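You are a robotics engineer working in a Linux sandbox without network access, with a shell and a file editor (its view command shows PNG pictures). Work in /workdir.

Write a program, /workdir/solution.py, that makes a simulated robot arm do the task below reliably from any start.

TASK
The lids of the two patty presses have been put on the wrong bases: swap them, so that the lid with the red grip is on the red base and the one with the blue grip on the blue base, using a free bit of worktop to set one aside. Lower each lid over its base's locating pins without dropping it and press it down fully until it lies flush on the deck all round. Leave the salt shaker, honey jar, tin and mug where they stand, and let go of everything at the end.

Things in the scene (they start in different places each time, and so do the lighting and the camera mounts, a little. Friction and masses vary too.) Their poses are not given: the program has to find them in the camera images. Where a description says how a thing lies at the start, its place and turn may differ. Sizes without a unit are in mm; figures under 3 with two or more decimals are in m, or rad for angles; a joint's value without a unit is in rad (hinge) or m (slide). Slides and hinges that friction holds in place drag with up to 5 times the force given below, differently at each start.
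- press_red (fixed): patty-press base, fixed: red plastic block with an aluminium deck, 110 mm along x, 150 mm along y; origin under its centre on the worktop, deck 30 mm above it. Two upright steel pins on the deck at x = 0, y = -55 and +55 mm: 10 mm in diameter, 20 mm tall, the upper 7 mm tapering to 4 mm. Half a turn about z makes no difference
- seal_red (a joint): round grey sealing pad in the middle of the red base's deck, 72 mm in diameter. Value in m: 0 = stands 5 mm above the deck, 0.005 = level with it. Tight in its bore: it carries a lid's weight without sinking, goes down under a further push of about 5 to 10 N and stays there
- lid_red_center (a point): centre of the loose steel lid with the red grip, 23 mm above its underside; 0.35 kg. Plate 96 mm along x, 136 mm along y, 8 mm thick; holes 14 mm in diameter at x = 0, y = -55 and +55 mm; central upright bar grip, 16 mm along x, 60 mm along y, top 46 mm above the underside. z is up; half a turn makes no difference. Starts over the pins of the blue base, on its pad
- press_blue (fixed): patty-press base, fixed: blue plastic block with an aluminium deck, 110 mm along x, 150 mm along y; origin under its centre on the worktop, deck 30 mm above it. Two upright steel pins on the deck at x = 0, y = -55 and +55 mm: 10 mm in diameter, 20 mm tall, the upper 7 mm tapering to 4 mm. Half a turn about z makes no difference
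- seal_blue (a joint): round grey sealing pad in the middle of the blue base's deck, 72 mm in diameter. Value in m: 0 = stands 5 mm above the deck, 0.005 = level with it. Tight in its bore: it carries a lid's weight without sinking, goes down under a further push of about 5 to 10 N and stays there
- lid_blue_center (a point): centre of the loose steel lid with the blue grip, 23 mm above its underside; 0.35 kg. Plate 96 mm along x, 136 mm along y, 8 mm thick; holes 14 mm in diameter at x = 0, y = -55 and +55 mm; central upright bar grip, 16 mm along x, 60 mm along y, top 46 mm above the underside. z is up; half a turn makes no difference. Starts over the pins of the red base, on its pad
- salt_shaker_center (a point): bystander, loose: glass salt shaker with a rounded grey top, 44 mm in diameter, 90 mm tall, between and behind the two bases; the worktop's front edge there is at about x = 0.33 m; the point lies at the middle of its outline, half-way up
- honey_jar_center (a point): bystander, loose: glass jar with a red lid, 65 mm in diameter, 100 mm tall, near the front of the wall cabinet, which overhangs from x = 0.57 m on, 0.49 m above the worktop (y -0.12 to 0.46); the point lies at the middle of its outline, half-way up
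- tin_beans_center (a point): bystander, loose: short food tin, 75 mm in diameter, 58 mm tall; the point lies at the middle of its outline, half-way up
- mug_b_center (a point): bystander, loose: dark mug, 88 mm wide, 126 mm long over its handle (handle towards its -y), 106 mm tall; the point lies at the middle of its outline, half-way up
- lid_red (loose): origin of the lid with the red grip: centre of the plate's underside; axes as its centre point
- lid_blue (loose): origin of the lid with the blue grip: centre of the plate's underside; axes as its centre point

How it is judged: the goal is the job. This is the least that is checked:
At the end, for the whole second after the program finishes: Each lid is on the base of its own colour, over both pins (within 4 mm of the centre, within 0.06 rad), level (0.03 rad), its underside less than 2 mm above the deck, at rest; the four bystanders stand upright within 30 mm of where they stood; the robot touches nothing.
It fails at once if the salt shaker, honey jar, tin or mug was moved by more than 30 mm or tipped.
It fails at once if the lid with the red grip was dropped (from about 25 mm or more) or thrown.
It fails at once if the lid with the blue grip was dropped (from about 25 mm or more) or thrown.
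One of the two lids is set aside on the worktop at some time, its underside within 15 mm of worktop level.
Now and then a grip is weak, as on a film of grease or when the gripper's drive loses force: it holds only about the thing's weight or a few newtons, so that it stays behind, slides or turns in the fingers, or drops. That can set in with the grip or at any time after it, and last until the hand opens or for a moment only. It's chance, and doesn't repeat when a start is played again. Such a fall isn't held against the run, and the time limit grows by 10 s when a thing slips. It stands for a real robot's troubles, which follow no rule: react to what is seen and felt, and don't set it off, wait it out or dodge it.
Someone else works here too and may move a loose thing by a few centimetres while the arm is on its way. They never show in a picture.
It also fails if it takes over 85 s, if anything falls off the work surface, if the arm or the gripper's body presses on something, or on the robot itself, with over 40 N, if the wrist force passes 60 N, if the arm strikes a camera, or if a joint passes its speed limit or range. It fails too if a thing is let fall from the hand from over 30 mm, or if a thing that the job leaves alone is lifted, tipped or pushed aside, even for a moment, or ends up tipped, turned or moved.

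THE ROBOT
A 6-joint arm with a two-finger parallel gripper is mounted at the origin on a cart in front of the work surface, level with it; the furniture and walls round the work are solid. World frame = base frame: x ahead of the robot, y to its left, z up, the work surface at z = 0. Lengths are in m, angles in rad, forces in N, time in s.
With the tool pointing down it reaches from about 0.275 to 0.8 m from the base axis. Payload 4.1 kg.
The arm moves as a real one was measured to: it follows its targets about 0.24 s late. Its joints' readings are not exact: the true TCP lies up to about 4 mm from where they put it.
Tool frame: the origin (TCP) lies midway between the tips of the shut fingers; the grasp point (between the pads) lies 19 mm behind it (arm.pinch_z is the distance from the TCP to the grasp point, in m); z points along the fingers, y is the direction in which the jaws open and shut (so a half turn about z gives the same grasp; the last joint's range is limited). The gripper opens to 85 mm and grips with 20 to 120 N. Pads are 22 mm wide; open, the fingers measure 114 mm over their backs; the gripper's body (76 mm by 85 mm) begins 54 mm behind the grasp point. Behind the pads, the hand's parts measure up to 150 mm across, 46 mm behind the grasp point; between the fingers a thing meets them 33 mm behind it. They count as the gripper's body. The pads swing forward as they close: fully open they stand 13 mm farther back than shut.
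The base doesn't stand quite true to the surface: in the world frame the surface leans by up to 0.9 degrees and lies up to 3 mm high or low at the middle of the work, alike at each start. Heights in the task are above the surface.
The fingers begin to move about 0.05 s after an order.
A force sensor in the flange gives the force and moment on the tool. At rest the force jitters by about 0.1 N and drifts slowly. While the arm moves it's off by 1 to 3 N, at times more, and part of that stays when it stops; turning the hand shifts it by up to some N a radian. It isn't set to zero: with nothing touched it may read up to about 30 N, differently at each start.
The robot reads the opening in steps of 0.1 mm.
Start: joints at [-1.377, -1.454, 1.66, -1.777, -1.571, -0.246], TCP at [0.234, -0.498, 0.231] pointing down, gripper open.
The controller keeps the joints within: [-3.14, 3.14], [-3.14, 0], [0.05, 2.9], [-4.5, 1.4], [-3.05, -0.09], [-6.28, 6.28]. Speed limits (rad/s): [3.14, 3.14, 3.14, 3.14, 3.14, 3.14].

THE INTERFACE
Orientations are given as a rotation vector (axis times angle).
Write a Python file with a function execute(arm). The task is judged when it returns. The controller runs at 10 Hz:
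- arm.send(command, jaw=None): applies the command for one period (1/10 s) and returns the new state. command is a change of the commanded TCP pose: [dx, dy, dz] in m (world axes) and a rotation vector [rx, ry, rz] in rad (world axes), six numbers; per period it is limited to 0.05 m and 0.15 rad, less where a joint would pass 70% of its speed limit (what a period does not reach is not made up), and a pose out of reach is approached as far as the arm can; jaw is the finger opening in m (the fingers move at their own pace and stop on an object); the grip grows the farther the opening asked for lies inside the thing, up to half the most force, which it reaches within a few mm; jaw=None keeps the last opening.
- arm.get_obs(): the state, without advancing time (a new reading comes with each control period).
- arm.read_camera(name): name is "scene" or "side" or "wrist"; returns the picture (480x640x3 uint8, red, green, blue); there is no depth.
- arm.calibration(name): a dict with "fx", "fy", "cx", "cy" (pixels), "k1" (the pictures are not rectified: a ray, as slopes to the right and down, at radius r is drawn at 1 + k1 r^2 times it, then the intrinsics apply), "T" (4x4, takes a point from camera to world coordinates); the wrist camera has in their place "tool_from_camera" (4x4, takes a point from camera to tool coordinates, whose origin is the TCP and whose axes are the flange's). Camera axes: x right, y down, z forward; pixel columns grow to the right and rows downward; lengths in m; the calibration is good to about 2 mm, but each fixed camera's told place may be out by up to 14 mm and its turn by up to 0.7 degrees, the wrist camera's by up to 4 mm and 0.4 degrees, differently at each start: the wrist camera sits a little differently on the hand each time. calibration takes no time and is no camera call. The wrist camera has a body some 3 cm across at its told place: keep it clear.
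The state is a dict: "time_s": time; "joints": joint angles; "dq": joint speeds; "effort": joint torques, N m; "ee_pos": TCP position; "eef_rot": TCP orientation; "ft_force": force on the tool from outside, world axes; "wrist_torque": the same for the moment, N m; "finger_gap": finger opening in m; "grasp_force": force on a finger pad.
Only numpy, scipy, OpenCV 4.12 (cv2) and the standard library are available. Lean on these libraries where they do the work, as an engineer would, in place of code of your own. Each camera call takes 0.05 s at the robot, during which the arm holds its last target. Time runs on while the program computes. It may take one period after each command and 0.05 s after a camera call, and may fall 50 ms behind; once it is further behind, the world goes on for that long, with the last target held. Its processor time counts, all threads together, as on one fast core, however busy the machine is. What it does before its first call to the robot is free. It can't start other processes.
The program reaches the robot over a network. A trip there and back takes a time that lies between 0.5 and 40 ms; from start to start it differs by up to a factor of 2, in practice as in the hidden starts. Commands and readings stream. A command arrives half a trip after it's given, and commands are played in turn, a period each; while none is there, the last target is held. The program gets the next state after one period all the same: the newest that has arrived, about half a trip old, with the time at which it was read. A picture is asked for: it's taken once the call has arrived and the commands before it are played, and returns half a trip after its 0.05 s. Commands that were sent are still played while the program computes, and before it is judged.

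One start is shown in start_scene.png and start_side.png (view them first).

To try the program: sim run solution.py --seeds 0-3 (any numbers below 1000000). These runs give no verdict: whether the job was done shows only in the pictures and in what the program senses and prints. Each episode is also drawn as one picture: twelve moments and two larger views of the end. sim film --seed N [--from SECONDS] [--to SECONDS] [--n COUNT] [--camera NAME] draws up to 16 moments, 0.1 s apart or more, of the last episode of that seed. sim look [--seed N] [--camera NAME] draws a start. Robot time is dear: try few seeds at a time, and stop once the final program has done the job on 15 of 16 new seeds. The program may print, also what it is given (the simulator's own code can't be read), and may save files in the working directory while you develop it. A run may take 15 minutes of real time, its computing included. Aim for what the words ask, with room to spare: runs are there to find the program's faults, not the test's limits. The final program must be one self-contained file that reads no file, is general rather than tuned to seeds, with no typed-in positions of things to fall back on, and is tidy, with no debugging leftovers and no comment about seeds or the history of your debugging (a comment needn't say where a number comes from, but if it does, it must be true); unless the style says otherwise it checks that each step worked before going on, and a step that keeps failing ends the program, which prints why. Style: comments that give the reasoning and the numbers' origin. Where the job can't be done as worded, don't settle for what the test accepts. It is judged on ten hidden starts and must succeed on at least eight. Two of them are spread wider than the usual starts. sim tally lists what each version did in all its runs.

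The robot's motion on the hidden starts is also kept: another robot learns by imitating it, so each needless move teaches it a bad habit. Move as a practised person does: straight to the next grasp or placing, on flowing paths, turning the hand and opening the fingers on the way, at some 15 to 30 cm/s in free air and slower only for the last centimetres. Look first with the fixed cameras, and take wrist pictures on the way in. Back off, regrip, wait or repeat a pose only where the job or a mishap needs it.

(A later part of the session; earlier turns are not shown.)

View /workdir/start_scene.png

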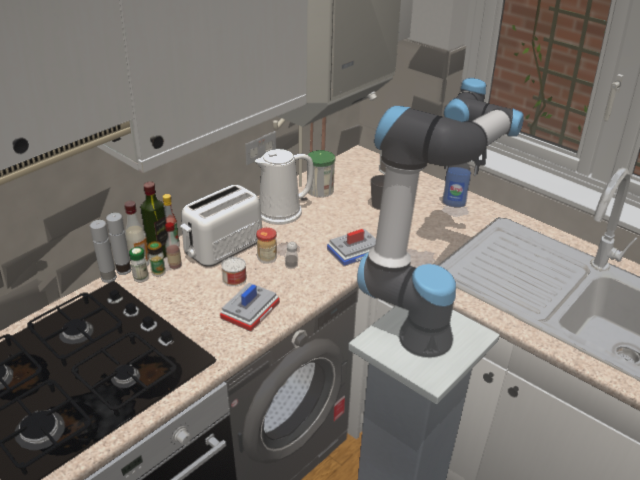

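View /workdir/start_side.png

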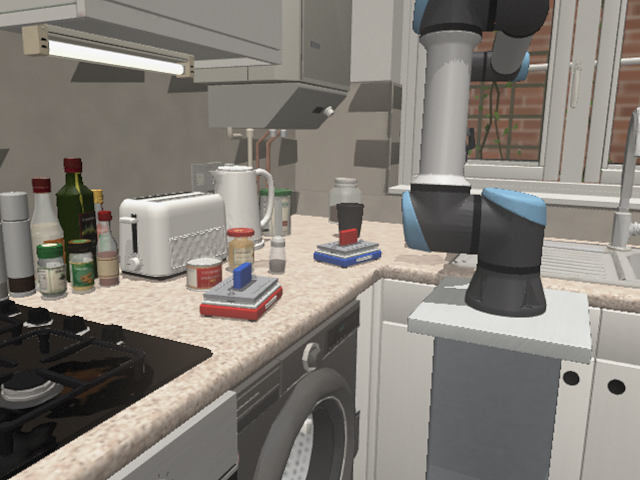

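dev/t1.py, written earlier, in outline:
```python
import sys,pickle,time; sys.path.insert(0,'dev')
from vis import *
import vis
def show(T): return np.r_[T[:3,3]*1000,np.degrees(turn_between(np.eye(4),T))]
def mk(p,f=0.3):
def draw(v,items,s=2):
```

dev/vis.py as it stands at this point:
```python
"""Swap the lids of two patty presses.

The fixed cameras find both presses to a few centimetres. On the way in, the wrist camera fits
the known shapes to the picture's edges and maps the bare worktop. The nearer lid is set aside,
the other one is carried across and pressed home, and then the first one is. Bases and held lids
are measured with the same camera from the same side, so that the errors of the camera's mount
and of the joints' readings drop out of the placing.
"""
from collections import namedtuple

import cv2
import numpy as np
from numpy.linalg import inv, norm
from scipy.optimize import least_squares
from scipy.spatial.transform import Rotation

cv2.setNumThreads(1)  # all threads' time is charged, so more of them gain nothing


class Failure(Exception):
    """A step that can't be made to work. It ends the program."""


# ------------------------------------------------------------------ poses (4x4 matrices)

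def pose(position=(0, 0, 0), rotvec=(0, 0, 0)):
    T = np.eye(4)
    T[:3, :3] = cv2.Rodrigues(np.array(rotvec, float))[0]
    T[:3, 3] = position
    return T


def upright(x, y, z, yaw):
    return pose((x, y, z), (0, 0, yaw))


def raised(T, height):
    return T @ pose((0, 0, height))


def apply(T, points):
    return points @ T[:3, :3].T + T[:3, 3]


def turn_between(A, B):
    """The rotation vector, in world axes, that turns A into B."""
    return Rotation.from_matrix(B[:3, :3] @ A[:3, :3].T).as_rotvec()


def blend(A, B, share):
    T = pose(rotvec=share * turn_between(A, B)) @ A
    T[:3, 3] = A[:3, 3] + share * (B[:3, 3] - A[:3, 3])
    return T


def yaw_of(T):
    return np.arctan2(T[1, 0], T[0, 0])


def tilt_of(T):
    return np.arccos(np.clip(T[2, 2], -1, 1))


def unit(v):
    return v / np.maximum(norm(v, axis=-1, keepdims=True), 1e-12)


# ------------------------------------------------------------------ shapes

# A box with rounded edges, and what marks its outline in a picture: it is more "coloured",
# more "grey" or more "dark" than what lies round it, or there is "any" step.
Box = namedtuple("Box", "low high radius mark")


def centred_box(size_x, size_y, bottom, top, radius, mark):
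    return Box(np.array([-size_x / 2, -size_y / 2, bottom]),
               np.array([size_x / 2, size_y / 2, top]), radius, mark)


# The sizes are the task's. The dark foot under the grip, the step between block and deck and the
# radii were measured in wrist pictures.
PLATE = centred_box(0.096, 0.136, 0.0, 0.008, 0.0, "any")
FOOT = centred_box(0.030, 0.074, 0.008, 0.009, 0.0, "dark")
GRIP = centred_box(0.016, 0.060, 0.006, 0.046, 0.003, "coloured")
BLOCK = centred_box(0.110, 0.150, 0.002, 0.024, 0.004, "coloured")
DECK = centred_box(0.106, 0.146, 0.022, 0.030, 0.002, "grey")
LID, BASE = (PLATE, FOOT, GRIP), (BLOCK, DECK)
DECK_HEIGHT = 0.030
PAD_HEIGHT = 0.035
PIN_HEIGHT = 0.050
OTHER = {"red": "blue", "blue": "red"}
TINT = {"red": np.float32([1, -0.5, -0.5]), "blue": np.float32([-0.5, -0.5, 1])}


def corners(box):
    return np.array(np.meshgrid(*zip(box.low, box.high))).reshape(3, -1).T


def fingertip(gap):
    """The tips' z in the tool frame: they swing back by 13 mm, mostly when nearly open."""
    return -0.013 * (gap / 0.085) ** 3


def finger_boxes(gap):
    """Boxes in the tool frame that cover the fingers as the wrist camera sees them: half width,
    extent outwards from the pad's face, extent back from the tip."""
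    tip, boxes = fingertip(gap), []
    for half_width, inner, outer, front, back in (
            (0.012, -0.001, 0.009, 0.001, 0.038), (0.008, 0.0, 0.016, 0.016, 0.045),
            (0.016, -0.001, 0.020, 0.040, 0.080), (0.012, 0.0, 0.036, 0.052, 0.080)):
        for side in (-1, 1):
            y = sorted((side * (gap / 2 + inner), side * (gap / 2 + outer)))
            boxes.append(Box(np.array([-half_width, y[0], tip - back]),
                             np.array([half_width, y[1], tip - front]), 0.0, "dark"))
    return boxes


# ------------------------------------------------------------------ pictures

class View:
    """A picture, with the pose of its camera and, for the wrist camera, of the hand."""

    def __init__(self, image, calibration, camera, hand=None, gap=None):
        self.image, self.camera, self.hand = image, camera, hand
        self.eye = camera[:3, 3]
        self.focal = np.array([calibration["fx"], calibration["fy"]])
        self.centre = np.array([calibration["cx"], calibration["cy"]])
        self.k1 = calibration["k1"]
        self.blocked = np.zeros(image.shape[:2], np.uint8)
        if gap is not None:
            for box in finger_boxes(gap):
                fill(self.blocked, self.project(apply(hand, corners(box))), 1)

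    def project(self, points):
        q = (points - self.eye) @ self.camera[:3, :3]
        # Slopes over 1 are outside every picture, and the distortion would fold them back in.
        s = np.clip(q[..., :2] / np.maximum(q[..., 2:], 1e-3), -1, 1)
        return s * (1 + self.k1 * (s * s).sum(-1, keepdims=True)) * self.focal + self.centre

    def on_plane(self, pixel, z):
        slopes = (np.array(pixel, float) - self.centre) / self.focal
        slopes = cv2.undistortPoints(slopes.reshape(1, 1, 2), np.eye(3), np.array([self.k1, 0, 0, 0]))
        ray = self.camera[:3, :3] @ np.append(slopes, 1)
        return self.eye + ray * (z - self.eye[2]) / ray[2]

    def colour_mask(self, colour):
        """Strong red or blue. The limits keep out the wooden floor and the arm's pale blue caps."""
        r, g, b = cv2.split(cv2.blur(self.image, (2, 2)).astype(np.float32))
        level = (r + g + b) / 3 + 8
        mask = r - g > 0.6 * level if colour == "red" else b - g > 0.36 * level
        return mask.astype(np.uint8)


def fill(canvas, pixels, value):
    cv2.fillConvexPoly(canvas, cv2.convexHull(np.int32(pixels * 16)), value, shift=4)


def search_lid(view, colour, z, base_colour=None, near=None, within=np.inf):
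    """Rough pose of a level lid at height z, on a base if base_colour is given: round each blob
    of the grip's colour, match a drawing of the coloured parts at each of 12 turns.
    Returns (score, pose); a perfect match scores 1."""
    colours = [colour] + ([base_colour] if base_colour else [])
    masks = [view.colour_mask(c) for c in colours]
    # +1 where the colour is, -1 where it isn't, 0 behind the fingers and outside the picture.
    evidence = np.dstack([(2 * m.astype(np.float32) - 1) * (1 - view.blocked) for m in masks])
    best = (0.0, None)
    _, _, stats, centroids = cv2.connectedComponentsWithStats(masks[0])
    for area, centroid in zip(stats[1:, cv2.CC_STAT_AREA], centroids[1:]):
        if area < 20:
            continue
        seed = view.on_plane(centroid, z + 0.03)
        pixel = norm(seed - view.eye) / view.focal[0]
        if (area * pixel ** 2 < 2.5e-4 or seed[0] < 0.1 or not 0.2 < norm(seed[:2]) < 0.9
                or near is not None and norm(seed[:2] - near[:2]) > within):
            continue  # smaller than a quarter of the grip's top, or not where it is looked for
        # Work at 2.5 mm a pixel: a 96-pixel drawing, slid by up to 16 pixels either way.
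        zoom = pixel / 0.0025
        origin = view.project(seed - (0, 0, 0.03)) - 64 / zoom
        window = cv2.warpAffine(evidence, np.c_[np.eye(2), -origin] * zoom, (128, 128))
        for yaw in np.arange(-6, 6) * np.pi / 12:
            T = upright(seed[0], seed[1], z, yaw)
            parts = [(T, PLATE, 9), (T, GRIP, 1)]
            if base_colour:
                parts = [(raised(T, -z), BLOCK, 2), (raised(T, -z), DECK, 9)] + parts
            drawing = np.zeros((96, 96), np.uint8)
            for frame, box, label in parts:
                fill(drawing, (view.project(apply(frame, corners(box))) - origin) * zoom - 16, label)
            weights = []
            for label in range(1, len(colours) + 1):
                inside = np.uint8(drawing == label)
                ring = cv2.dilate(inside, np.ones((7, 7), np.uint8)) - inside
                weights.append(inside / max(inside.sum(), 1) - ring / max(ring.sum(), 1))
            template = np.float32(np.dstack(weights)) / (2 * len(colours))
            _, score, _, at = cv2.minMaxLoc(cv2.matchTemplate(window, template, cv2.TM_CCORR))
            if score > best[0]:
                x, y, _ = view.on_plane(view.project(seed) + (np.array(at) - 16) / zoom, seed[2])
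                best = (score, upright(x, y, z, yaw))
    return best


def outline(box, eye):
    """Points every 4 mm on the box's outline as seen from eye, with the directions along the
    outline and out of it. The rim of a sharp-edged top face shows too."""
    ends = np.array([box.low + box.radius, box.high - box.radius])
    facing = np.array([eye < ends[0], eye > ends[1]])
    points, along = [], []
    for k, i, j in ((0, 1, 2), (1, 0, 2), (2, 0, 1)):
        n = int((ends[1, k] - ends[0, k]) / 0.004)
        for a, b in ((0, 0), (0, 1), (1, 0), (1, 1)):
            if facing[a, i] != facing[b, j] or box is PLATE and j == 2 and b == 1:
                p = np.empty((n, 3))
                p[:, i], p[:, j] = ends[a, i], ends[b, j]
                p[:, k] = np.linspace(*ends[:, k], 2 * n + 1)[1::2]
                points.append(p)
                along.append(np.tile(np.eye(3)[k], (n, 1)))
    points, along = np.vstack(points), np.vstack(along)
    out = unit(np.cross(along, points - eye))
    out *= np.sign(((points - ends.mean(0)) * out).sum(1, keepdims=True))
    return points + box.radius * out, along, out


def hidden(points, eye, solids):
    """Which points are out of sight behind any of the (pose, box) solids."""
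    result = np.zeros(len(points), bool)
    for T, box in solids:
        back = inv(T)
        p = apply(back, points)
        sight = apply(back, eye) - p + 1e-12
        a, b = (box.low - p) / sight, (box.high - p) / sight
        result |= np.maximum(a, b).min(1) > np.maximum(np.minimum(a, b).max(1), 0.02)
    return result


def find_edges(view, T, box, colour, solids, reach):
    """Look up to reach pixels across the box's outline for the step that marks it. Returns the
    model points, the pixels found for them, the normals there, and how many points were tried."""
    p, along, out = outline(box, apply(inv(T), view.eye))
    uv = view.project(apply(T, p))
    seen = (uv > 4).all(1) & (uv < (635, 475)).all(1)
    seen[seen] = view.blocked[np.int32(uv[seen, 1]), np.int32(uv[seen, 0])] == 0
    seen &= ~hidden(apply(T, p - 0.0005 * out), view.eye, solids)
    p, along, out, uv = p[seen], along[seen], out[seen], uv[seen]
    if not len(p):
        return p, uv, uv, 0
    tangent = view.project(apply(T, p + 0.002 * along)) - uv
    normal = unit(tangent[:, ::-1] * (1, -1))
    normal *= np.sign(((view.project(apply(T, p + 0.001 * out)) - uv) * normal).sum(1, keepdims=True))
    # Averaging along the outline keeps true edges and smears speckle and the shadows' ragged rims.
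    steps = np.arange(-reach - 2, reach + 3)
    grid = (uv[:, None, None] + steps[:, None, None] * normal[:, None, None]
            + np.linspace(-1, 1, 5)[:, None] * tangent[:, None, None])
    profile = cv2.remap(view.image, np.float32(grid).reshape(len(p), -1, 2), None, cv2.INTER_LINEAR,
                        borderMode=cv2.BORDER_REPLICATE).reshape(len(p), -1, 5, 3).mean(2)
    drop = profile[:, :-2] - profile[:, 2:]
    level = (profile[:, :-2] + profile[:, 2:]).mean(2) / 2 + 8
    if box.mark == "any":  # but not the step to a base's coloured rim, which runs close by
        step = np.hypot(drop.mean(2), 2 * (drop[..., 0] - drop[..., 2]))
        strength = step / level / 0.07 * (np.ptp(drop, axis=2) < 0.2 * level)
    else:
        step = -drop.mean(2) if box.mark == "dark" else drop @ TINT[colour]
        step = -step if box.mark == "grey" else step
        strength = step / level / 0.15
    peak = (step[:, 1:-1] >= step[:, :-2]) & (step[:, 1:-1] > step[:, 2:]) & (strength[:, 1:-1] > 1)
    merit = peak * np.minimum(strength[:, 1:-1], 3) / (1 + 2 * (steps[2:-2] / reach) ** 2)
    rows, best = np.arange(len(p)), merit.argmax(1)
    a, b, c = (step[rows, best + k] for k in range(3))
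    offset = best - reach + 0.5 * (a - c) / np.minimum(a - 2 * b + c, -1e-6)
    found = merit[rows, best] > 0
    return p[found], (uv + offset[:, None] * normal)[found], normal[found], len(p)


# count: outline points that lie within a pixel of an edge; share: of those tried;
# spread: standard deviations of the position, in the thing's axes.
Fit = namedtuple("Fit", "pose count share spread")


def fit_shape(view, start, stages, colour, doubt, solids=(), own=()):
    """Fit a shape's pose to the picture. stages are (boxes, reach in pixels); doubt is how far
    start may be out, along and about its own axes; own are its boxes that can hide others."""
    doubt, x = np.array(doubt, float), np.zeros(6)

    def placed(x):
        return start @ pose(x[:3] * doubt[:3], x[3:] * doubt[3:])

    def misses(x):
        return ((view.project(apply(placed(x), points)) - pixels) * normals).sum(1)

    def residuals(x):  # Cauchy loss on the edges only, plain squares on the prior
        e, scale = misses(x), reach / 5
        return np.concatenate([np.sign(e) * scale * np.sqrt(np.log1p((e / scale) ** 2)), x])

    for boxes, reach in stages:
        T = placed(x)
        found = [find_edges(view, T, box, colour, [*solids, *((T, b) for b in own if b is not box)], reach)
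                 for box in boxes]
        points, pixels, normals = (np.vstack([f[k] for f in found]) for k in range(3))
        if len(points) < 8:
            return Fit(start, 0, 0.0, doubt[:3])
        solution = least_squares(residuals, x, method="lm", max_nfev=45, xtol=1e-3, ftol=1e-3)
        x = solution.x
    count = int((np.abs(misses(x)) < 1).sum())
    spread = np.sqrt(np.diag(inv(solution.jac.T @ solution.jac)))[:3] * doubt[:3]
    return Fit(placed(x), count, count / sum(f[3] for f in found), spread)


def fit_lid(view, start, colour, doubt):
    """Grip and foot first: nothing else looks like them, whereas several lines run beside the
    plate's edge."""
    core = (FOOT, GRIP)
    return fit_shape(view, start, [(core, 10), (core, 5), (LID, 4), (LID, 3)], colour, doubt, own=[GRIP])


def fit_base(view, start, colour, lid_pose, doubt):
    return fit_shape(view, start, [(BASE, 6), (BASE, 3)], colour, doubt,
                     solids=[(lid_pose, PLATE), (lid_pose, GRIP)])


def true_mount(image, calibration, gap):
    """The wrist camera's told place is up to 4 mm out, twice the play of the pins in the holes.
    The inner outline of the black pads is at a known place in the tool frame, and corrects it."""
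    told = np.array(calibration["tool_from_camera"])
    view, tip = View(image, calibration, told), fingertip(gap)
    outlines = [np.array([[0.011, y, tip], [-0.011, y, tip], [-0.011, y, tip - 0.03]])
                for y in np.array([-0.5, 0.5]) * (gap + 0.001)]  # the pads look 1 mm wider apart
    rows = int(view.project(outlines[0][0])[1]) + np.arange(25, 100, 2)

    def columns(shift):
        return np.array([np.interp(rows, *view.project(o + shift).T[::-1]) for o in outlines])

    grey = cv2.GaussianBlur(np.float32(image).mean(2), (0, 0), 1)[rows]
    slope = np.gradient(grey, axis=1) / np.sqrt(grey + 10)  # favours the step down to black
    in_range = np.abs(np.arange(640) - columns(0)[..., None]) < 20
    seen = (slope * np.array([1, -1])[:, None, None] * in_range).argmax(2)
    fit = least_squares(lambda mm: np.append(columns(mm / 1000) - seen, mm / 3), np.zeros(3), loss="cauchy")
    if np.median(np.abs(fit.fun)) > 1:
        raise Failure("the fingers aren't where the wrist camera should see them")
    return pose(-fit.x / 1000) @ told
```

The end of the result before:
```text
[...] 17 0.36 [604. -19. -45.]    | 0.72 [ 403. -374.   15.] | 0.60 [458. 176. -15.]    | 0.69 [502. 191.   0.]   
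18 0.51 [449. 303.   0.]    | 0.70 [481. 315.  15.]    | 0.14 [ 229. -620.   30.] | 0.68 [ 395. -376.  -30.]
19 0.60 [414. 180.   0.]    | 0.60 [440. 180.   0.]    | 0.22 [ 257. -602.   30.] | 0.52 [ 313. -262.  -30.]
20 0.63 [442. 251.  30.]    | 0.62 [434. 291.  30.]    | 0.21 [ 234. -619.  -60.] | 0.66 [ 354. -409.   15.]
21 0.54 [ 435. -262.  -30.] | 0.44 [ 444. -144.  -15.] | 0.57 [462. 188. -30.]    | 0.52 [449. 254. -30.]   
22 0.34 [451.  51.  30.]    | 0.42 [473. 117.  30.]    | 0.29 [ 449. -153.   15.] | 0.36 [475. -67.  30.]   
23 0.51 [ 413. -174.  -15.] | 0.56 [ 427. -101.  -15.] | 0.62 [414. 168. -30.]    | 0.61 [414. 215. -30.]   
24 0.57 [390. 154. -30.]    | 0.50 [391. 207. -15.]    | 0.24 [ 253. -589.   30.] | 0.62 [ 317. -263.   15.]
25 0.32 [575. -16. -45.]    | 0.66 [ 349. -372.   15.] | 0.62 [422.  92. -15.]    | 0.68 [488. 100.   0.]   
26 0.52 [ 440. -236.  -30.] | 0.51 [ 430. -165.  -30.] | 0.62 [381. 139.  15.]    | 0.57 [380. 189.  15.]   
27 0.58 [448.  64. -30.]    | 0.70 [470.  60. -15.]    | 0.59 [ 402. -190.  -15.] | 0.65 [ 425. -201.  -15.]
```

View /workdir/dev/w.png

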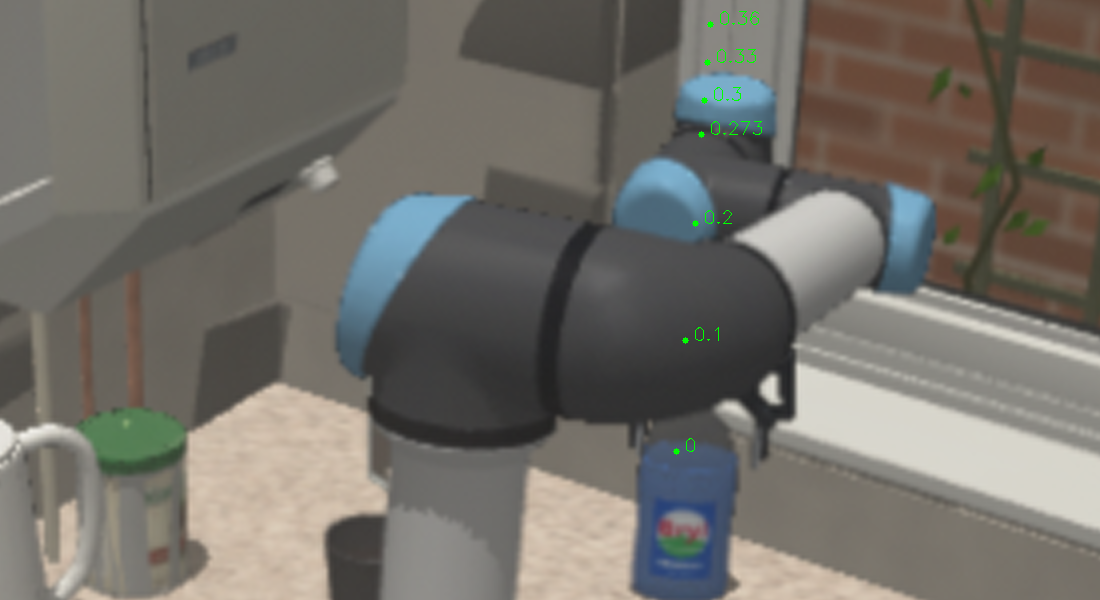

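```bash
cd /workdir; cat > dev/t6.py <<'E'
from t1 import *
for rt,bt in ((.6,.36),(.5,.28),(.42,.22),(.35,.18)):
    def cm(self,colour):
        r, g, b = cv2.split(self.image.astype(np.float32)); level = (r + g + b) / 3 + 8
        return (r - g > rt * level if colour == "red" else b - g > bt * level).astype(np.uint8)
    View.colour_mask=cm; S=[]; t=time.process_time()
    for s in range(4,28):
        r=[]
        for n,k in (('scene',s),('side',s+24)):
            v=View(cv2.imread('pics/look_%d.png'%k)[...,::-1].copy(),cal[n],cal[n]['T'])
            for c in OTHER: r.append(search_lid(v,c,.035,OTHER[c])[0])
        S.append(r)
    S=np.array(S); print(rt,bt,(time.process_time()-t)/24); print(S.T)
E
python3 dev/t6.py
```

```text
0.6 0.36 0.27778687641666666
[[0.39 0.57 0.5  0.48 0.4  0.6  0.29 0.59 0.61 0.56 0.52 0.47 0.57 0.36 0.53 0.63 0.65 0.56 0.33 0.51 0.57 0.33 0.53 0.57]
 [0.5  0.54 0.53 0.44 0.47 0.23 0.43 0.53 0.25 0.57 0.45 0.56 0.21 0.62 0.16 0.2  0.2  0.57 0.31 0.64 0.22 0.65 0.62 0.6 ]
 [0.45 0.7  0.64 0.65 0.45 0.4  0.48 0.56 0.6  0.62 0.65 0.65 0.79 0.75 0.7  0.61 0.64 0.47 0.44 0.56 0.51 0.71 0.53 0.71]
 [0.51 0.67 0.68 0.58 0.54 0.61 0.29 0.59 0.56 0.58 0.56 0.53 0.71 0.69 0.71 0.53 0.64 0.53 0.36 0.62 0.6  0.7  0.57 0.7 ]]
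0.5 0.28 0.28087974820833334
[[0.43 0.59 0.52 0.55 0.5  0.62 0.34 0.62 0.62 0.58 0.63 0.49 0.59 0.39 0.56 0.66 0.68 0.61 0.46 0.57 0.6  0.37 0.54 0.59]
 [0.61 0.58 0.56 0.52 0.52 0.28 0.61 0.54 0.26 0.59 0.57 0.57 0.29 0.64 0.2  0.3  0.29 0.59 0.42 0.66 0.29 0.67 0.64 0.61]
 [0.47 0.72 0.66 0.65 0.63 0.71 0.52 0.58 0.61 0.64 0.65 0.66 0.79 0.72 0.71 0.62 0.66 0.49 0.6  0.59 0.52 0.71 0.54 0.72]
 [0.52 0.7  0.68 0.59 0.6  0.64 0.57 0.61 0.56 0.59 0.58 0.54 0.72 0.7  0.72 0.52 0.66 0.53 0.45 0.63 0.61 0.72 0.57 0.71]]
0.42 0.22 0.3055246301249999
[[0.46 0.6  0.54 0.57 0.54 0.63 0.38 0.66 0.63 0.61 0.67 0.5  0.59 0.41 0.6  0.68 0.69 0.62 0.54 0.58 0.61 0.39 0.57 0.61]
 [0.63 0.58 0.59 0.54 0.59 0.28 0.66 0.56 0.28 0.6  0.59 0.58 0.28 0.66 0.28 0.29 0.29 0.6  0.55 0.68 0.28 0.69 0.65 0.63]
 [0.48 0.72 0.68 0.65 0.7  0.73 0.53 0.59 0.61 0.65 0.66 0.67 0.78 0.72 0.72 0.63 0.66 0.5  0.66 0.6  0.53 0.71 0.54 0.73]
 [0.52 0.7  0.68 0.59 0.62 0.64 0.64 0.62 0.55 0.59 0.59 0.55 0.73 0.7  0.73 0.52 0.68 0.54 0.5  0.64 0.61 0.73 0.58 0.71]]
0.35 0.18 0.3196018480416667
[[0.48 0.61 0.57 0.58 0.55 0.63 0.4  0.67 0.65 0.62 0.67 0.51 0.59 0.41 0.6  0.68 0.7  0.63 0.58 0.61 0.62 0.39 0.58 0.64]
 [0.65 0.61 0.59 0.55 0.65 0.28 0.67 0.58 0.28 0.61 0.61 0.61 0.28 0.68 0.28 0.28 0.29 0.61 0.58 0.68 0.28 0.7  0.66 0.66]
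 [0.49 0.73 0.69 0.66 0.72 0.75 0.57 0.59 0.6  0.66 0.66 0.67 0.79 0.72 0.72 0.64 0.67 0.5  0.68 0.6  0.54 0.75 0.54 0.73]
 [0.53 0.71 0.69 0.6  0.63 0.64 0.65 0.64 0.56 0.59 0.58 0.55 0.74 0.71 0.74 0.53 0.7  0.55 0.5  0.64 0.6  0.74 0.58 0.72]]
```

```bash
cd /workdir; python3 - <<'E'
s=open('dev/vis.py').read()
s=s.replace('''        """Strong red or blue. The limits keep out the wooden floor and the arm's pale blue caps."""
        r, g, b = cv2.split(cv2.blur(self.image, (2, 2)).astype(np.float32))
        level = (r + g + b) / 3 + 8
        mask = r - g > 0.6 * level if colour == "red" else b - g > 0.36 * level
        return mask.astype(np.uint8)
''','''        """Red or blue, in proportion to the brightness so that shadows don't matter. The limits
        are low enough for the plastic in hazy light, and far above the beige worktop."""
        r, g, b = cv2.split(np.float32(self.image))
        level = (r + g + b) / 3 + 8
        return np.uint8(r - g > 0.42 * level if colour == "red" else b - g > 0.22 * level)
''')
s=s.replace('''It ends the program."""
''','''It ends the program."""


class Mishap(Exception):
    """Something went wrong that another try can put right."""
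''')
open('dev/vis.py','w').write(s)
E
cat > dev/act.py <<'E'


def convincing(fit):
    """A true fit explains 70 to 95 % of the outline, and the whole lid has some 230 points."""
    return fit.count >= 60 and fit.share >= 0.6 and fit.spread.max() < 0.0015


def facing_robot(T):
    """Of a lid's or base's two equal poses, the one that needs the smaller turn of the hand."""
    return T if T[0, 0] >= 0 else T @ pose(rotvec=(0, 0, np.pi))


# ------------------------------------------------------------------ the worktop

FRONT_EDGE = 0.33  # given by the task, for the stretch in front of the robot
CABINET_FRONT = 0.57
TALLEST = 0.106  # the mug; whatever isn't known to be lower counts as this tall
CELL = 0.005


class Worktop:
    """A map of where the wrist camera has seen bare worktop."""

    def __init__(self):
        xs, ys = np.arange(0.1, 0.8, CELL), np.arange(-0.75, 0.65, CELL)
        self.cells = np.dstack([*np.meshgrid(xs, ys, indexing="ij"), np.zeros((len(xs), len(ys)))])
        # One bit a sighting, the newest lowest. A tall thing hides different ground from each
        # viewpoint, so one bare sighting in the last four is enough; older ones may be stale.
        self.sightings = np.zeros(self.cells.shape[:2], np.uint8)

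    def add(self, view):
        uv = np.float32(view.project(self.cells))
        seen = cv2.remap(1 - view.blocked, uv, None, cv2.INTER_NEAREST) > 0
        r, g, b = cv2.split(np.float32(cv2.remap(cv2.blur(view.image, (9, 9)), uv, None, cv2.INTER_LINEAR)) + 4)
        x = self.cells[..., 0]
        mostly_worktop = seen & (x > FRONT_EDGE) & (x < CABINET_FRONT)
        if mostly_worktop.sum() < 500:
            return
        # Grey things are 0.055 less warm than the worktop, in light and shade alike, and 0.025
        # less yellow, which holds even where the red channel clips. Honey and wood are far more so.
        warm, yellow = ((c - b) / (c + b) for c in (r, g))
        warm, yellow = (c - np.median(c[mostly_worktop]) for c in (warm, yellow))
        bare = (warm > -0.035) & (warm < 0.08) & (yellow > -0.015) & (yellow < 0.03)
        self.sightings[seen] = (self.sightings[seen] << 1 | bare[seen]) & 0b1111

    def index(self, points):
        """(row, column) of each point, as floats."""
        return (points[..., :2] - self.cells[0, 0, :2]) / CELL

    def at(self, grid, points):
        i = np.clip(np.int32(self.index(points).round()), 0, np.array(grid.shape) - 1)
        return grid[i[..., 0], i[..., 1]]

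    def not_bare(self):
        """Without seams and stains: anything that stands here is over 15 mm wide."""
        return cv2.morphologyEx(np.uint8(self.sightings == 0), cv2.MORPH_OPEN, np.ones((3, 3), np.uint8))

    def heights(self, known):
        """How high things may stand in each cell; known lists (pose, box, height)."""
        unknown, heights = self.not_bare(), np.zeros(self.sightings.shape, np.float32)
        unknown[(self.cells[..., 0] < FRONT_EDGE + 0.015) & (np.abs(self.cells[..., 1]) < 0.45)] = 0
        for T, box, height in sorted(known, key=lambda thing: thing[2]):
            fill(heights, self.index(apply(T, corners(box)))[:, ::-1], height)
        unknown[cv2.dilate(heights, np.ones((5, 5), np.uint8)) > 0] = 0
        unknown = cv2.morphologyEx(unknown, cv2.MORPH_OPEN, np.ones((4, 4), np.uint8))
        return np.maximum(heights, np.float32(TALLEST) * unknown)

    def free_spot(self, source, goal, known):
        """The place (x, y, yaw) to set a lid aside that makes the least detour from source to goal
        with room to spare, or None."""
        to_clutter = cv2.distanceTransform(1 - self.not_bare(), cv2.DIST_L2, 5) * CELL
        to_tall = cv2.distanceTransform(np.uint8(self.heights(known) < TALLEST - 0.001), cv2.DIST_L2, 5) * CELL
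        spots = self.cells[::2, ::2][to_clutter[::2, ::2] > PLATE.high[0]]
        radius = norm(spots, axis=1)
        spots = spots[(radius > 0.33) & (radius < 0.7) & (spots[:, 0] < CABINET_FRONT)]
        detour = norm(spots[:, :2] - source[:2, 3], axis=1) + norm(spots[:, :2] - goal[:2, 3], axis=1)
        # The hand's widest parts come down to 77 mm, lower than the shaker, jar and mug; the
        # camera, 84 mm to one side, comes lower than a bottle.
        hand = np.vstack([footprint(0.072, 0.035), [0, -0.1, 0]])
        best = (np.inf, None)
        yaws = np.array([yaw_of(source), yaw_of(goal)])
        for yaw in (*yaws, yaws.mean(), 0.0) if len(spots) else ():
            turn = upright(0, 0, 0, yaw)
            plate = spots[:, None] + apply(turn, footprint(*PLATE.high[:2]))
            ground = self.at(to_clutter, plate).min(1)
            air = np.minimum(self.at(to_tall, plate).min(1),
                             self.at(to_tall, spots[:, None] + apply(turn, hand)).min(1))
            cost = (detour + 0.05 * np.abs(yaws - yaw).sum()
                    + 6 * np.maximum(0.03 - ground, 0) + 6 * np.maximum(0.04 - air, 0))
            cost[(ground < 0.014) | (air < 0.019)] = np.inf
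            if cost.min() < best[0]:
                best = (cost.min(), (*spots[cost.argmin(), :2], yaw))
        return best[1]


def footprint(half_x, half_y):
    """Points about 15 mm apart over a rectangle: closer than the narrowest thing on the map."""
    axes = [np.linspace(-h, h, int(2 * h / 0.015) + 2) for h in (half_x, half_y)]
    return np.array(np.meshgrid(*axes, [0.0])).reshape(3, -1).T


# ------------------------------------------------------------------ paths

PERIOD = 0.1
SPEED = 0.27
ACCELERATION = 0.7
TURN_RATE = 1.0  # well under the controller's 1.5 rad/s, which would cut commands short
HEADROOM = 0.022  # the arm's lag cuts corners by up to about 10 mm


class Path:
    """Straight up from start, over in an arch just high enough, and straight down onto goal.

    The moving thing covers `extent` (half sizes along the tool's x and y) and reaches `hang`
    below the TCP. It crosses no lower than `lowest` and may bow sideways round tall things."""

    def __init__(self, start, goal, worktop, heights, extent, hang, lowest, last_speed):
        self.start, self.goal = start, goal
        a, b = start[:3, 3], goal[:3, 3]
        span = norm((b - a)[:2])
        share = (1 - np.cos(np.linspace(0, np.pi, 61))) / 2  # dense where the arch is steep
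        sideways = unit(np.cross((0, 0, 1), b - a))
        turns = [blend(start, goal, smooth(s))[:3, :3] for s in share[::3]]
        outlines = np.array([footprint(*extent) @ R.T for R in turns]).repeat(3, axis=0)[1:-1]
        options = []
        for bow in np.array([0, -0.08, 0.08, -0.16, 0.16]) * min(span, 0.4):
            track = a + share[:, None] * (b - a) + bow * (4 * share * (1 - share))[:, None] * sideways
            below = worktop.at(heights, track[:, None] + outlines).max(1)
            near_edge = bow != 0 and track[:, 0].min() < min(FRONT_EDGE + 0.06, a[0], b[0]) - 0.001
            options.append((0.3 * abs(bow) + below.max() + 0.1 * below.mean() + near_edge, bow, track, below))
        _, _, track, below = min(options, key=lambda option: option[0])

        need = below + HEADROOM + hang
        # The pins stand 20 mm into a lid and the fingers 34 mm round a grip: that much is straight.
        need[0], need[-1] = max(need[0], min(a[2] + 0.035, 0.11)), max(need[-1], b[2] + 0.035)
        top = max(need.max() + 0.008, lowest, min(need[0], need[-1]) + min(0.025, span / 4))
        rising, falling = (quarter_arch(s * span / np.clip(span / 2, 1e-6, 0.09)) for s in (share, 1 - share))
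        leave, arrive = (max(floor, ((need - top * g) / (1 - g + 1e-9)).max())
                         for floor, g in ((a[2], rising), (b[2], falling)))
        if a[2] > top:
            rising = share  # already higher than it need be: glide down all the way
        track[:, 2] = top + (leave - top) * (1 - rising) + (arrive - top) * (1 - falling)
        # The way down follows the tool's axis, which matters for a lid that lies tilted.
        track[:, :2] += share[:, None] * goal[:2, 2] / goal[2, 2] * (arrive - b[2])
        self.descent = track[-1, 2] - b[2]

        points = np.vstack([a, track, b])
        shares = np.concatenate([[0], share, [1]])
        angle = norm(turn_between(start, goal))
        lengths = np.hypot(norm(np.diff(points, axis=0), axis=1),
                           np.diff(smooth(shares)) * angle * SPEED / TURN_RATE) + 1e-9
        along = np.concatenate([[0], np.cumsum(lengths)])
        s = np.linspace(0, along[-1], 200)
        self.points = interp1d(along, points, axis=0)(s)
        self.shares = np.interp(s, along, shares)
        left = along[-1] - s
        bend = norm(np.gradient(np.gradient(self.points, s, axis=0), s, axis=0), axis=1)
        speed = np.minimum(np.clip(np.sqrt(1.2 / (bend + 1e-6)), 0.14, SPEED), last_speed + 3 * left)
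        speed[0] = 0.01
        # The fastest profile under these limits that speeds up and slows down at ACCELERATION.
        speed = np.sqrt((speed ** 2 + 2 * ACCELERATION * np.abs(s[:, None] - s)).min(1))
        self.times = np.concatenate([[0], np.cumsum(2 * np.diff(s) / (speed[1:] + speed[:-1]))])

    def at(self, time, goal):
        """The pose at that time, with the path bent over to end at a newer goal."""
        share = smooth(np.interp(time, self.times, self.shares))
        T = blend(self.start, goal, share)
        T[:3, 3] = [np.interp(time, self.times, c) for c in self.points.T]
        T[:3, 3] += share * (goal[:3, 3] - self.goal[:3, 3])
        return T


def smooth(share):
    return share * share * (3 - 2 * share)


def quarter_arch(x):
    """Rises from 0, upright, at x = 0 to 1, level, at x = 1."""
    return np.sqrt(1 - (1 - np.minimum(x, 1)) ** 2)


# ------------------------------------------------------------------ the arm

OPEN = 0.05  # 17 mm beside the grip on each side
SHUT = 0.0
PICTURE_TIME = 0.07  # a camera call and its trip


class Robot:
    def __init__(self, arm):
        self.arm = arm
        self.states = deque([arm.get_obs()], maxlen=6)
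        self.target = self.hand
        self.jaw = None
        self.chores = deque()  # computing put off until a command is playing, when it costs no time
        self.calibration = arm.calibration("wrist")
        image = arm.read_camera("wrist")
        self.mount = true_mount(image, self.calibration, self.gap)
        self.first_view = View(image, self.calibration, self.hand @ self.mount, self.hand, self.gap)

    @property
    def hand(self):
        return pose(self.states[-1]["ee_pos"], self.states[-1]["eef_rot"])

    @property
    def force(self):
        return np.array(self.states[-1]["ft_force"])

    @property
    def gap(self):
        return self.states[-1]["finger_gap"]

    @property
    def holding(self):
        """Whether the shut fingers are held apart by the 16 mm grip."""
        return self.jaw == SHUT and self.gap > 0.01

    def step(self, T=None):
        """One period towards the pose T, or holding the last one."""
        T = self.target if T is None else T.copy()
        # The wrist's top is 0.33 m above the TCP and 0.04 m in radius; the cabinet hangs at 0.49 m.
        T[2, 3] = min(T[2, 3], 0.155 + 2 * max(CABINET_FRONT - 0.05 - T[0, 3], 0))
        move, turn = T[:3, 3] - self.target[:3, 3], turn_between(self.target, T)
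        # Stay within the controller's limits, or our record of its target would drift.
        share = 1 / max(1, norm(move) / 0.045, norm(turn) / 0.145)
        self.states.append(self.arm.send(share * np.concatenate([move, turn]), jaw=self.jaw))
        self.target = blend(self.target, T, share)
        if self.chores:
            self.chores.popleft()()

    def settle(self, within=0.001):
        """Let the lagging arm catch up with its target."""
        for _ in range(10):
            if norm(self.hand[:3, 3] - self.target[:3, 3]) < within:
                return
            self.step()

    def look(self, camera="wrist"):
        image = self.arm.read_camera(camera)
        before, after = self.states[-1], self.arm.get_obs()
        self.states.append(after)
        if camera != "wrist":
            calibration = self.arm.calibration(camera)
            return View(image, calibration, np.array(calibration["T"]))
        # The picture is older than the state that comes with it by the call's 0.05 s and a little.
        share = 1 - 0.06 / max(after["time_s"] - before["time_s"], 0.05)
        hand = blend(pose(before["ee_pos"], before["eef_rot"]), self.hand, share)
        return View(image, self.calibration, hand @ self.mount, hand, self.gap)

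    def follow(self, path, watch, check, spacing):
        """Move along the path. Every few periods, watch(view) gives the goal as it is now known;
        check() is called each period and raises Mishap to stop."""
        goal = newest = path.goal
        rest = self.force
        end = path.times[-1]
        time, steps, owed = 0.0, 0, 0.0
        while time < end or norm((newest - goal)[:3, 3]) > 0.0003:
            steps += 1
            picture = steps % spacing(end - time) == 0 and time + 1.5 * PERIOD < end
            # The arm's target stands still during a picture: make that up half before, half after.
            advance = PERIOD + owed + picture * PICTURE_TIME / 2
            owed = picture * PICTURE_TIME / 2
            shift = norm((newest - goal)[:3, 3])
            if shift > 0.006 and self.target[2, 3] - goal[2, 3] < path.descent + 0.02:
                advance /= 3  # a large correction must be over before the hand is down
            time += advance
            goal = blend(goal, newest, 1 if shift < 0.002 else min(0.6, 0.015 / shift))
            self.step(path.at(time, goal))
            if norm(self.force - rest) > 22 and self.hand[2, 3] - goal[2, 3] > 0.003:
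                self.step(blend(self.target, self.hand, 1.0))
                raise Mishap("bumped into something")
            check()
            if picture:
                newest = watch(self.look())
                steps = 0


# ------------------------------------------------------------------ the job

# The hand on a lid, in the lid's frame: jaws across the grip, tips 4 mm above the plate, and the
# camera towards the lid's -y, the side on which it is at the start.
GRASP = pose((0, 0, 0.012), (0, 0, -np.pi / 2)) @ pose(rotvec=(np.pi, 0, 0))
LOOK_HEIGHT = 0.15
LEVEL_DOUBT = (0.005, 0.005, 0.005, 0.01, 0.01, 0.1)
TILTED_DOUBT = (0.008, 0.008, 0.015, 0.15, 0.15, 0.15)
HELD_DOUBT = (0.001, 0.003, 0.005, 0.08, 0.01, 0.01)  # the jaws leave a lid free to slide and swing
ATTEMPTS = 5


class Job:
    def __init__(self, arm):
        self.robot = Robot(arm)
        self.worktop = Worktop()
        self.lids = {}  # poses by colour; the one in the hand keeps the pose it was taken from
        self.bases = {}
        self.under = dict(OTHER)  # the base that each lid has not yet been lifted from
        self.offsets = {colour: [] for colour in OTHER}  # sightings of each base in its lid's frame
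        self.fallen = set()  # lids that may lie tilted
        self.held = None  # the held lid's pose in the tool frame

    def say(self, text):
        print(f"{self.robot.states[-1]['time_s']:5.1f} s  {text}")

    def run(self):
        self.find_presses()
        near, far = sorted(self.lids, key=lambda c: norm(self.lids[c][:2, 3] - self.robot.hand[:2, 3]))
        # The best place to set a lid aside is between the presses, which takes 0.34 m between their
        # centres. The wrist camera sees that stretch on the way to the far lid.
        room_between = norm(self.lids[far][:2, 3] - self.lids[near][:2, 3]) > 0.34
        first = far if room_between else near
        self.move_lid(first, self.set_aside)
        self.move_lid(OTHER[first], self.seat)
        self.move_lid(first, self.seat)
        self.withdraw()
        self.say("done: both lids lie flush on their own bases")

    def move_lid(self, colour, put):
        for _ in range(ATTEMPTS):
            try:
                if not self.robot.holding:
                    self.fetch(colour)
                put(colour)
                return
            except Mishap as mishap:
                self.say(f"{colour} lid: {mishap}")
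                self.recover(colour)
                if put == self.set_aside and self.lies_aside(colour):
                    return
        raise Failure(f"the {colour} lid could not be put in place in {ATTEMPTS} tries")

    # ---- seeing

    def find_presses(self):
        """Both presses, to a few centimetres. The scene camera looks down more steeply and places
        them better, but the arm may hide one from it. Other red or blue things score under 0.42."""
        views = [self.robot.look(name) for name in ("scene", "side")]
        for colour in OTHER:
            (scene_score, scene), (side_score, side) = (
                search_lid(view, colour, PAD_HEIGHT, OTHER[colour]) for view in views)
            if max(scene_score, side_score) < 0.3:
                raise Failure(f"neither fixed camera shows the {colour} lid on its base")
            agree = min(scene_score, side_score) > 0.3 and norm((scene - side)[:2, 3]) < 0.12
            self.lids[colour] = scene if agree or scene_score > side_score else side
            self.bases[OTHER[colour]] = raised(self.lids[colour], -PAD_HEIGHT)
        self.survey(self.robot.first_view)

    def survey(self, view, but=None):
        """Note what a picture shows besides the lid that is being fetched."""
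        if view.hand[2, 3] > 0.09:  # from lower down, too little of the picture is worktop
            self.robot.chores.append(partial(self.worktop.add, view))
            for colour in self.under.keys() - {but}:
                self.robot.chores.append(partial(self.track, view, colour))

    def track(self, view, colour):
        """Update a lying lid's pose, and its base's, if the picture shows them well."""
        guess = self.lids[colour]
        if np.abs(view.project(guess[:3, 3]) - (320, 240)).max() > 420:
            return False
        doubt = TILTED_DOUBT if colour in self.fallen else LEVEL_DOUBT
        fit = fit_lid(view, guess, colour, doubt)
        if not convincing(fit):
            _, guess = search_lid(view, colour, guess[2, 3], near=guess[:3, 3], within=0.13)
            if guess is None or not convincing(fit := fit_lid(view, guess, colour, doubt)):
                return False
        lid = self.lids[colour] = facing_robot(fit.pose)
        if colour in self.under:
            # The lid may be 2 mm off its base's centre. That offset is the same in every picture,
            # whatever the errors in the picture's own pose, so it can be averaged.
            centred, offsets = raised(lid, -PAD_HEIGHT), self.offsets[colour]
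            base = fit_base(view, centred, self.under[colour], lid, (0.002, 0.002, 3e-4, 0.001, 0.001, 0.02))
            offset = inv(centred) @ base.pose
            offsets.append((offset[0, 3], offset[1, 3], yaw_of(offset), base.count * base.share ** 2 + 1e-3))
            x, y, yaw = np.average(np.array(offsets)[:, :3], axis=0, weights=np.array(offsets)[:, 3])
            self.bases[self.under[colour]] = centred @ upright(x, y, 0, yaw)
        return True

    def track_held(self, view, colour, thorough=False):
        """Update the held lid's pose in the hand. If it isn't where it was, try it slid down and
        swung about the grasp point."""
        tries = [(0, 0), (0.008, 0), (0.018, 0)]
        if thorough:
            tries += [(slide, swing) for swing in (0.2, -0.2, 0.45, -0.45) for slide in (0, 0.01, 0.02)]
        for slide, swing in tries:
            moved = pose((0, 0, slide - 0.019), (0, swing, 0)) @ pose((0, 0, 0.019))
            fit = fit_lid(view, view.hand @ moved @ self.held, colour, HELD_DOUBT)
            if convincing(fit):
                self.held = inv(view.hand) @ fit.pose
                return True
        return False

    def find_lid(self, colour):
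        """Find a lid that has fallen or isn't where it should be: from above its last known place,
        and failing that from above the places that the fixed cameras suggest."""
        self.fallen.add(colour)
        place = self.lids[colour]
        for camera in (None, "scene", "side"):
            if camera:
                _, place = search_lid(self.robot.look(camera), colour, 0.01, near=place[:3, 3], within=0.35)
                if place is None:
                    place = self.lids[colour]
                    continue
            self.hover(place)
            view = self.robot.look()
            self.worktop.add(view)
            _, guess = search_lid(view, colour, 0.02)
            if guess is None:
                continue
            leans = [(0, 0)] + [(0.3 * np.cos(a), 0.3 * np.sin(a)) for a in np.arange(6) * np.pi / 3]
            starts = [guess @ pose((0, 0, 0.03), (*lean, 0)) @ pose((0, 0, -0.03)) for lean in leans]
            fit = max((fit_lid(view, T, colour, TILTED_DOUBT) for T in starts), key=lambda f: f.count)
            fit = fit_lid(view, fit.pose, colour, TILTED_DOUBT)
            if convincing(fit):
                self.lids[colour] = facing_robot(fit.pose)
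                self.say(f"{colour} lid found at {fit.pose[:3, 3].round(3)}, tilted by {tilt_of(fit.pose):.2f} rad")
                return
        raise Failure(f"the {colour} lid is nowhere to be seen with its grip up")

    def known_things(self, but=None):
        things = [(T, BLOCK, T[2, 3] + PIN_HEIGHT) for T in self.bases.values()]
        return things + [(T, PLATE, apply(T, np.vstack([corners(GRIP), corners(PLATE)]))[:, 2].max())
                         for colour, T in self.lids.items() if colour != but]

    def lies_aside(self, colour):
        """Whether the lid lies flat on the worktop, clear of the other lid's way."""
        lid = self.lids[colour]
        return (not self.robot.holding and lid[2, 3] < 0.01 and tilt_of(lid) < 0.05
                and all(norm((lid - base)[:2, 3]) > 0.11 for base in self.bases.values()))

    # ---- moving

    def empty_path(self, goal, lowest):
        heights = self.worktop.heights(self.known_things())
        # The fingers, with 20 mm to spare; the hand's wider parts begin 65 mm higher up.
        return Path(self.robot.target, goal, self.worktop, heights, (0.031, 0.06), 0.0, lowest, 0.05)

    def hover(self, place):
        goal = upright(place[0, 3], place[1, 3], LOOK_HEIGHT - GRASP[2, 3], yaw_of(facing_robot(place))) @ GRASP
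        glide(self.robot, goal)

    def withdraw(self):
        goal = self.robot.target.copy()
        goal[2, 3] += 0.07
        glide(self.robot, goal)

    def fetch(self, colour):
        """Go to the lid, correcting by wrist pictures on the way, and grip it."""
        robot, sightings = self.robot, []

        def watch(view):
            self.survey(view, but=colour)
            before = self.lids[colour]
            sightings.append(self.track(view, colour))
            above = robot.target[2, 3] - before[2, 3]
            if above < 0.085 and not any(sightings[-2:]):
                raise Mishap("not seen where it was expected")
            if above < 0.05 and norm((self.lids[colour] - before)[:2, 3]) > 0.012:
                raise Mishap("moved just as the hand came down")
            return self.lids[colour] @ GRASP

        robot.jaw = OPEN
        # The first time, go high enough to survey the worktop.
        path = self.empty_path(self.lids[colour] @ GRASP, 0.14 if self.under else 0.11)
        robot.follow(path, watch, lambda: None, lambda time_left: 2 if time_left < 1.1 else 3)
        robot.settle(0.006)
        goal = watch(robot.look())
        if not sightings[-1]:
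            raise Mishap("not seen between the fingers")
        robot.step(goal)
        robot.settle(0.002)
        robot.jaw = SHUT
        for _ in range(10):
            robot.step()
            if robot.gap < 0.019:
                break
        robot.step()
        view = robot.look()
        self.held = inv(view.hand) @ self.lids[colour]
        if not (robot.holding and robot.gap < 0.019 and self.track_held(view, colour)):
            robot.jaw = OPEN
            raise Mishap("the fingers didn't close on the grip")
        if colour in self.under:  # this picture was taken at rest, and has the best height
            self.bases[self.under.pop(colour)][2, 3] = (view.hand @ self.held)[2, 3] - PAD_HEIGHT
        self.say(f"{colour} lid gripped at {self.lids[colour][:3, 3].round(3)}")

    def carry(self, colour, place):
        """Bring the held lid to a pose, watching it in the hand."""
        robot, origin, gripped = self.robot, self.lids[colour], self.held

        def check():
            if not robot.holding:
                raise Mishap("slipped out of the fingers")
            self.lids[colour] = robot.hand @ self.held

        def watch(view):
            if not self.track_held(view, colour):
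                raise Mishap("moved in the fingers")
            slid = norm((self.held - gripped)[:3, 3])
            if slid > 0.004 and norm((view.hand @ self.held - origin)[:3, 3]) < 0.008:
                raise Mishap("stayed behind")
            return place @ inv(self.held)

        heights = self.worktop.heights(self.known_things(but=colour))
        hang = apply(self.held, corners(PLATE))[:, 2].max()
        path = Path(robot.target, place @ inv(self.held), self.worktop, heights, (0.09, 0.07), hang, 0.0, 0.02)
        robot.follow(path, watch, check, lambda time_left: 3 if time_left < 1.2 or time_left > path.times[-1] - 0.4 else 4)

    def touch_down(self):
        """Lower the held lid until the ground takes its weight. The arm is about 23 N/mm stiff,
        so the target is never more than 1 mm below the hand."""
        robot = self.robot
        hanging = np.median([state["ft_force"][2] for state in robot.states])
        for _ in range(40):
            if robot.force[2] - hanging > 4:
                return
            if not robot.holding:
                raise Mishap("slipped out of the fingers")
            T = robot.target.copy()
            T[2, 3] = min(T[2, 3], robot.hand[2, 3] - 0.001)
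            robot.step(T)
        raise Mishap("no ground felt under it")

    def release(self):
        robot = self.robot
        unloaded = robot.target.copy()
        unloaded[2, 3] = robot.hand[2, 3]
        robot.jaw = OPEN
        robot.step(unloaded)
        for _ in range(5):
            if robot.gap > 0.022:
                return
            robot.step()
        raise Failure("the fingers don't open")

    def set_aside(self, colour):
        ground = self.bases[OTHER[colour]]
        spot = self.worktop.free_spot(self.lids[colour], self.bases[colour], self.known_things(but=colour))
        if spot is None:
            raise Failure("no free bit of worktop was seen")
        x, y, yaw = spot
        local = apply(inv(ground), np.array([x, y, 0]))
        place = ground @ upright(local[0], local[1], 0, yaw - yaw_of(ground))
        place[2, 3] = ground[2, 3] + LEAN @ (place - ground)[:2, 3]
        self.carry(colour, raised(place, 0.0015))
        self.touch_down()
        self.lids[colour] = self.robot.hand @ self.held
        self.release()
        self.fallen.discard(colour)
        self.say(f"{colour} lid set aside at {self.lids[colour][:3, 3].round(3)}, expected z {place[2,3]:.4f} got {self.lids[colour][2,3]:.4f}")

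    def seat(self, colour):
        """Lower the lid over the pins until it begins to sink the pad, press it home, and let go."""
        robot, base = self.robot, self.bases[colour]
        self.carry(colour, raised(base, PAD_HEIGHT - 0.0015))
        force = self.press(colour)
        self.release()
        fit = fit_lid(robot.look(), robot.hand @ self.held, colour, LEVEL_DOUBT)
        self.lids[colour] = fit.pose
        off_centre, gap = self.seating(colour, fit.pose)
        if not convincing(fit) or off_centre > 0.004 or gap > 0.0015:
            raise Mishap("doesn't lie flush after the release")
        self.fallen.discard(colour)
        self.say(f"{colour} lid pressed home with {force:.0f} N: {1000 * off_centre:.1f} mm off centre, "
                 f"{1000 * gap:.1f} mm above the deck")

    def seating(self, colour, lid):
        """How far a lid at this pose is from its base's centre, and above the deck."""
        x, y, z = (inv(self.bases[colour]) @ lid)[:3, 3]
        return np.hypot(x, y), z - DECK_HEIGHT

    def press(self, colour):
        """Push until the lid stops and a picture shows it on the deck; returns the force.

        The arm is too stiff and late to be stopped by a force reading, so the force is set by how
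        far the target leads the hand: 1.2 mm gives at most about 30 N, three times what the pad
        should need. For a tighter pad the lead grows slowly, short of the wrist's 60 N."""
        robot = self.robot
        hanging = np.median([state["ft_force"] for state in robot.states], axis=0)
        lead, enough, push = 0.0012, 18, np.zeros(3)
        for _ in range(100):
            T, height, earlier = robot.target.copy(), robot.hand[2, 3], push
            T[2, 3] = min(T[2, 3], height - lead)
            T[:2, 3] += 1.2e-5 * push[:2]  # give way to the pins
            robot.step(T)
            push = robot.force - hanging
            if not robot.holding:
                raise Mishap("slipped out of the fingers")
            if height - robot.hand[2, 3] > 0.00012:
                continue
            if push[2] > enough:
                view = robot.look()
                if self.track_held(view, colour) and self.seating(colour, view.hand @ self.held)[1] < 0.0009:
                    return push[2]
                enough = push[2] + 5
            if norm(push) > 55:
                break
            if push[2] - earlier[2] < 1.5 and norm(push) < 51:
                lead += 0.0001
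        raise Mishap("doesn't go down onto the deck")

    def recover(self, colour):
        """After a mishap: keep a lid that is still held in the air, else open and look for it."""
        robot = self.robot
        robot.chores.clear()
        if robot.holding:
            glide(robot, blend(robot.hand, robot.target, 0.0))
        if robot.holding:
            view = robot.look()
            if not self.track_held(view, colour, thorough=True):
                raise Failure(f"the {colour} lid can't be made out in the fingers")
            self.lids[colour] = view.hand @ self.held
            if not self.resting(colour):
                return
        robot.jaw = OPEN
        self.find_lid(colour)

    def resting(self, colour):
        lid = self.lids[colour]
        return lid[2, 3] < 0.008 or any(off < 0.004 and gap < 0.007 for off, gap in (self.seating(c, lid) for c in OTHER))


def glide(robot, goal):
    """Move smoothly to a pose, rising before moving across, and come to rest there."""
    start = robot.target
    rise = max(goal[2, 3] - start[2, 3], 0)
    distance = max(norm((goal - start)[:3, 3]), 0.25 * norm(turn_between(start, goal)))
    count = int(np.sqrt(distance / 0.002) + distance / 0.04) + 1
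    delay = 0.5 * min(rise / 0.05, 1) * (norm((goal - start)[:2, 3]) > 0.005)
    total = int(count * (1 + delay))
    for k in range(1, total + 1):
        T = blend(start, goal, smooth(max(k - total + count, 0) / count))
        T[2, 3] = start[2, 3] + smooth(min(k / count, 1)) * (goal[2, 3] - start[2, 3])
        robot.step(T)
    robot.settle()


LEAN = np.array([0.0, 0.008])


def execute(arm):
    try:
        Job(arm).run()
    except Failure as failure:
        print(f"stopped: {failure}")
E
cat > dev/rec.py <<'E'


import pickle, time as _time, traceback
class Rec:
    def __init__(s,arm): s.arm=arm; s.ev=[]
    def __getattr__(s,n): return getattr(s.arm,n)
    def get_obs(s): o=s.arm.get_obs(); s.ev.append(('obs',o)); return o
    def send(s,c,jaw=None): o=s.arm.send(c,jaw=jaw); s.ev.append(('send',np.array(c),jaw,o)); return o
    def read_camera(s,n): im=s.arm.read_camera(n); s.ev.append(('pic',n,im)); return im
_ex=execute
NOTES=[]
_tr=Job.track
def _track(self,view,colour):
    r=_tr(self,view,colour); NOTES.append(('track',self.robot.states[-1]['time_s'],colour,r,self.lids[colour].copy(),view.hand.copy(),list(self.offsets[colour][-1:]))); return r
Job.track=_track
_th=Job.track_held
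def _trackh(self,view,colour,thorough=False):
    r=_th(self,view,colour,thorough); NOTES.append(('held',self.robot.states[-1]['time_s'],colour,r,GRASP@self.held,view.hand.copy(),[])); return r
Job.track_held=_trackh
_fs=Worktop.free_spot
def _free(self,*a):
    r=_fs(self,*a); NOTES.append(('spot',self.sightings.copy(),self.not_bare(),self.heights(a[2]),r,a[:2])); return r
Worktop.free_spot=_free
_pi=Path.__init__
def _pinit(self,*a):
    _pi(self,*a); NOTES.append(('path',self.points.copy(),self.times.copy(),a[3].copy()))
Path.__init__=_pinit
def execute(arm):
    r=Rec(arm)
    try: _ex(r)
    except Exception: traceback.print_exc(file=__import__('sys').stdout)
    finally:
        cal={n:arm.calibration(n) for n in ('scene','side','wrist')}
        tag='%06d'%(abs(cal['scene']['T'][0][3]*1e7)%1e6); print('tag',tag)
        pickle.dump((cal,r.ev,NOTES),open('dev/r_%s.pkl'%tag,'wb'))
E
sed -i 's/^from collections import namedtuple/from collections import deque, namedtuple\nfrom functools import partial/; s/^from scipy.optimize/from scipy.interpolate import interp1d\nfrom scipy.optimize/' dev/vis.py
cat dev/vis.py dev/act.py > solution.py; rm dev/vis.py dev/act.py
cat > dev/go.sh <<'E'
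cd /workdir; cat solution.py dev/rec.py $2 > dev/run.py; sim run dev/run.py --seeds $1
E
bash dev/go.sh 0
```

```text
seed 0: ran (38.43 s, 0.85 s of it while the program computed)
  peaks (forces smoothed over 0.04 s; joint_speed as a share of its limit): {'wrist_N': 22.67, 'joint_speed': 0.4}
  printed:
      3.7 s  red lid gripped at [ 0.425 -0.17   0.039]
      7.0 s  red lid set aside at [ 0.32  -0.29   0.003], expected z 0.0026 got 0.0030
      7.3 s  blue lid: not seen where it was expected
     12.0 s  blue lid found at [0.476 0.171 0.041], tilted by 0.01 rad
     13.9 s  blue lid gripped at [0.475 0.172 0.042]
     14.3 s  blue lid: moved in the fingers
     21.6 s  blue lid pressed home with 25 N: 0.6 mm off centre, 0.0 mm above the deck
     21.9 s  red lid: not seen where it was expected
     24.5 s  red lid found at [ 0.321 -0.29   0.003], tilted by 0.01 rad
     26.6 s  red lid gripped at [ 0.32  -0.29   0.003]
     27.0 s  red lid: stayed behind
     29.8 s  red lid: moved in the fingers
     35.8 s  red lid pressed home with 21 N: 0.1 mm off centre, 0.5 mm above the deck
     37.0 s  done: both lids lie flush on their own bases
    tag 531233
seed 0 drawn, picture: /workdir/pics/film_6_0.png
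1 run
```

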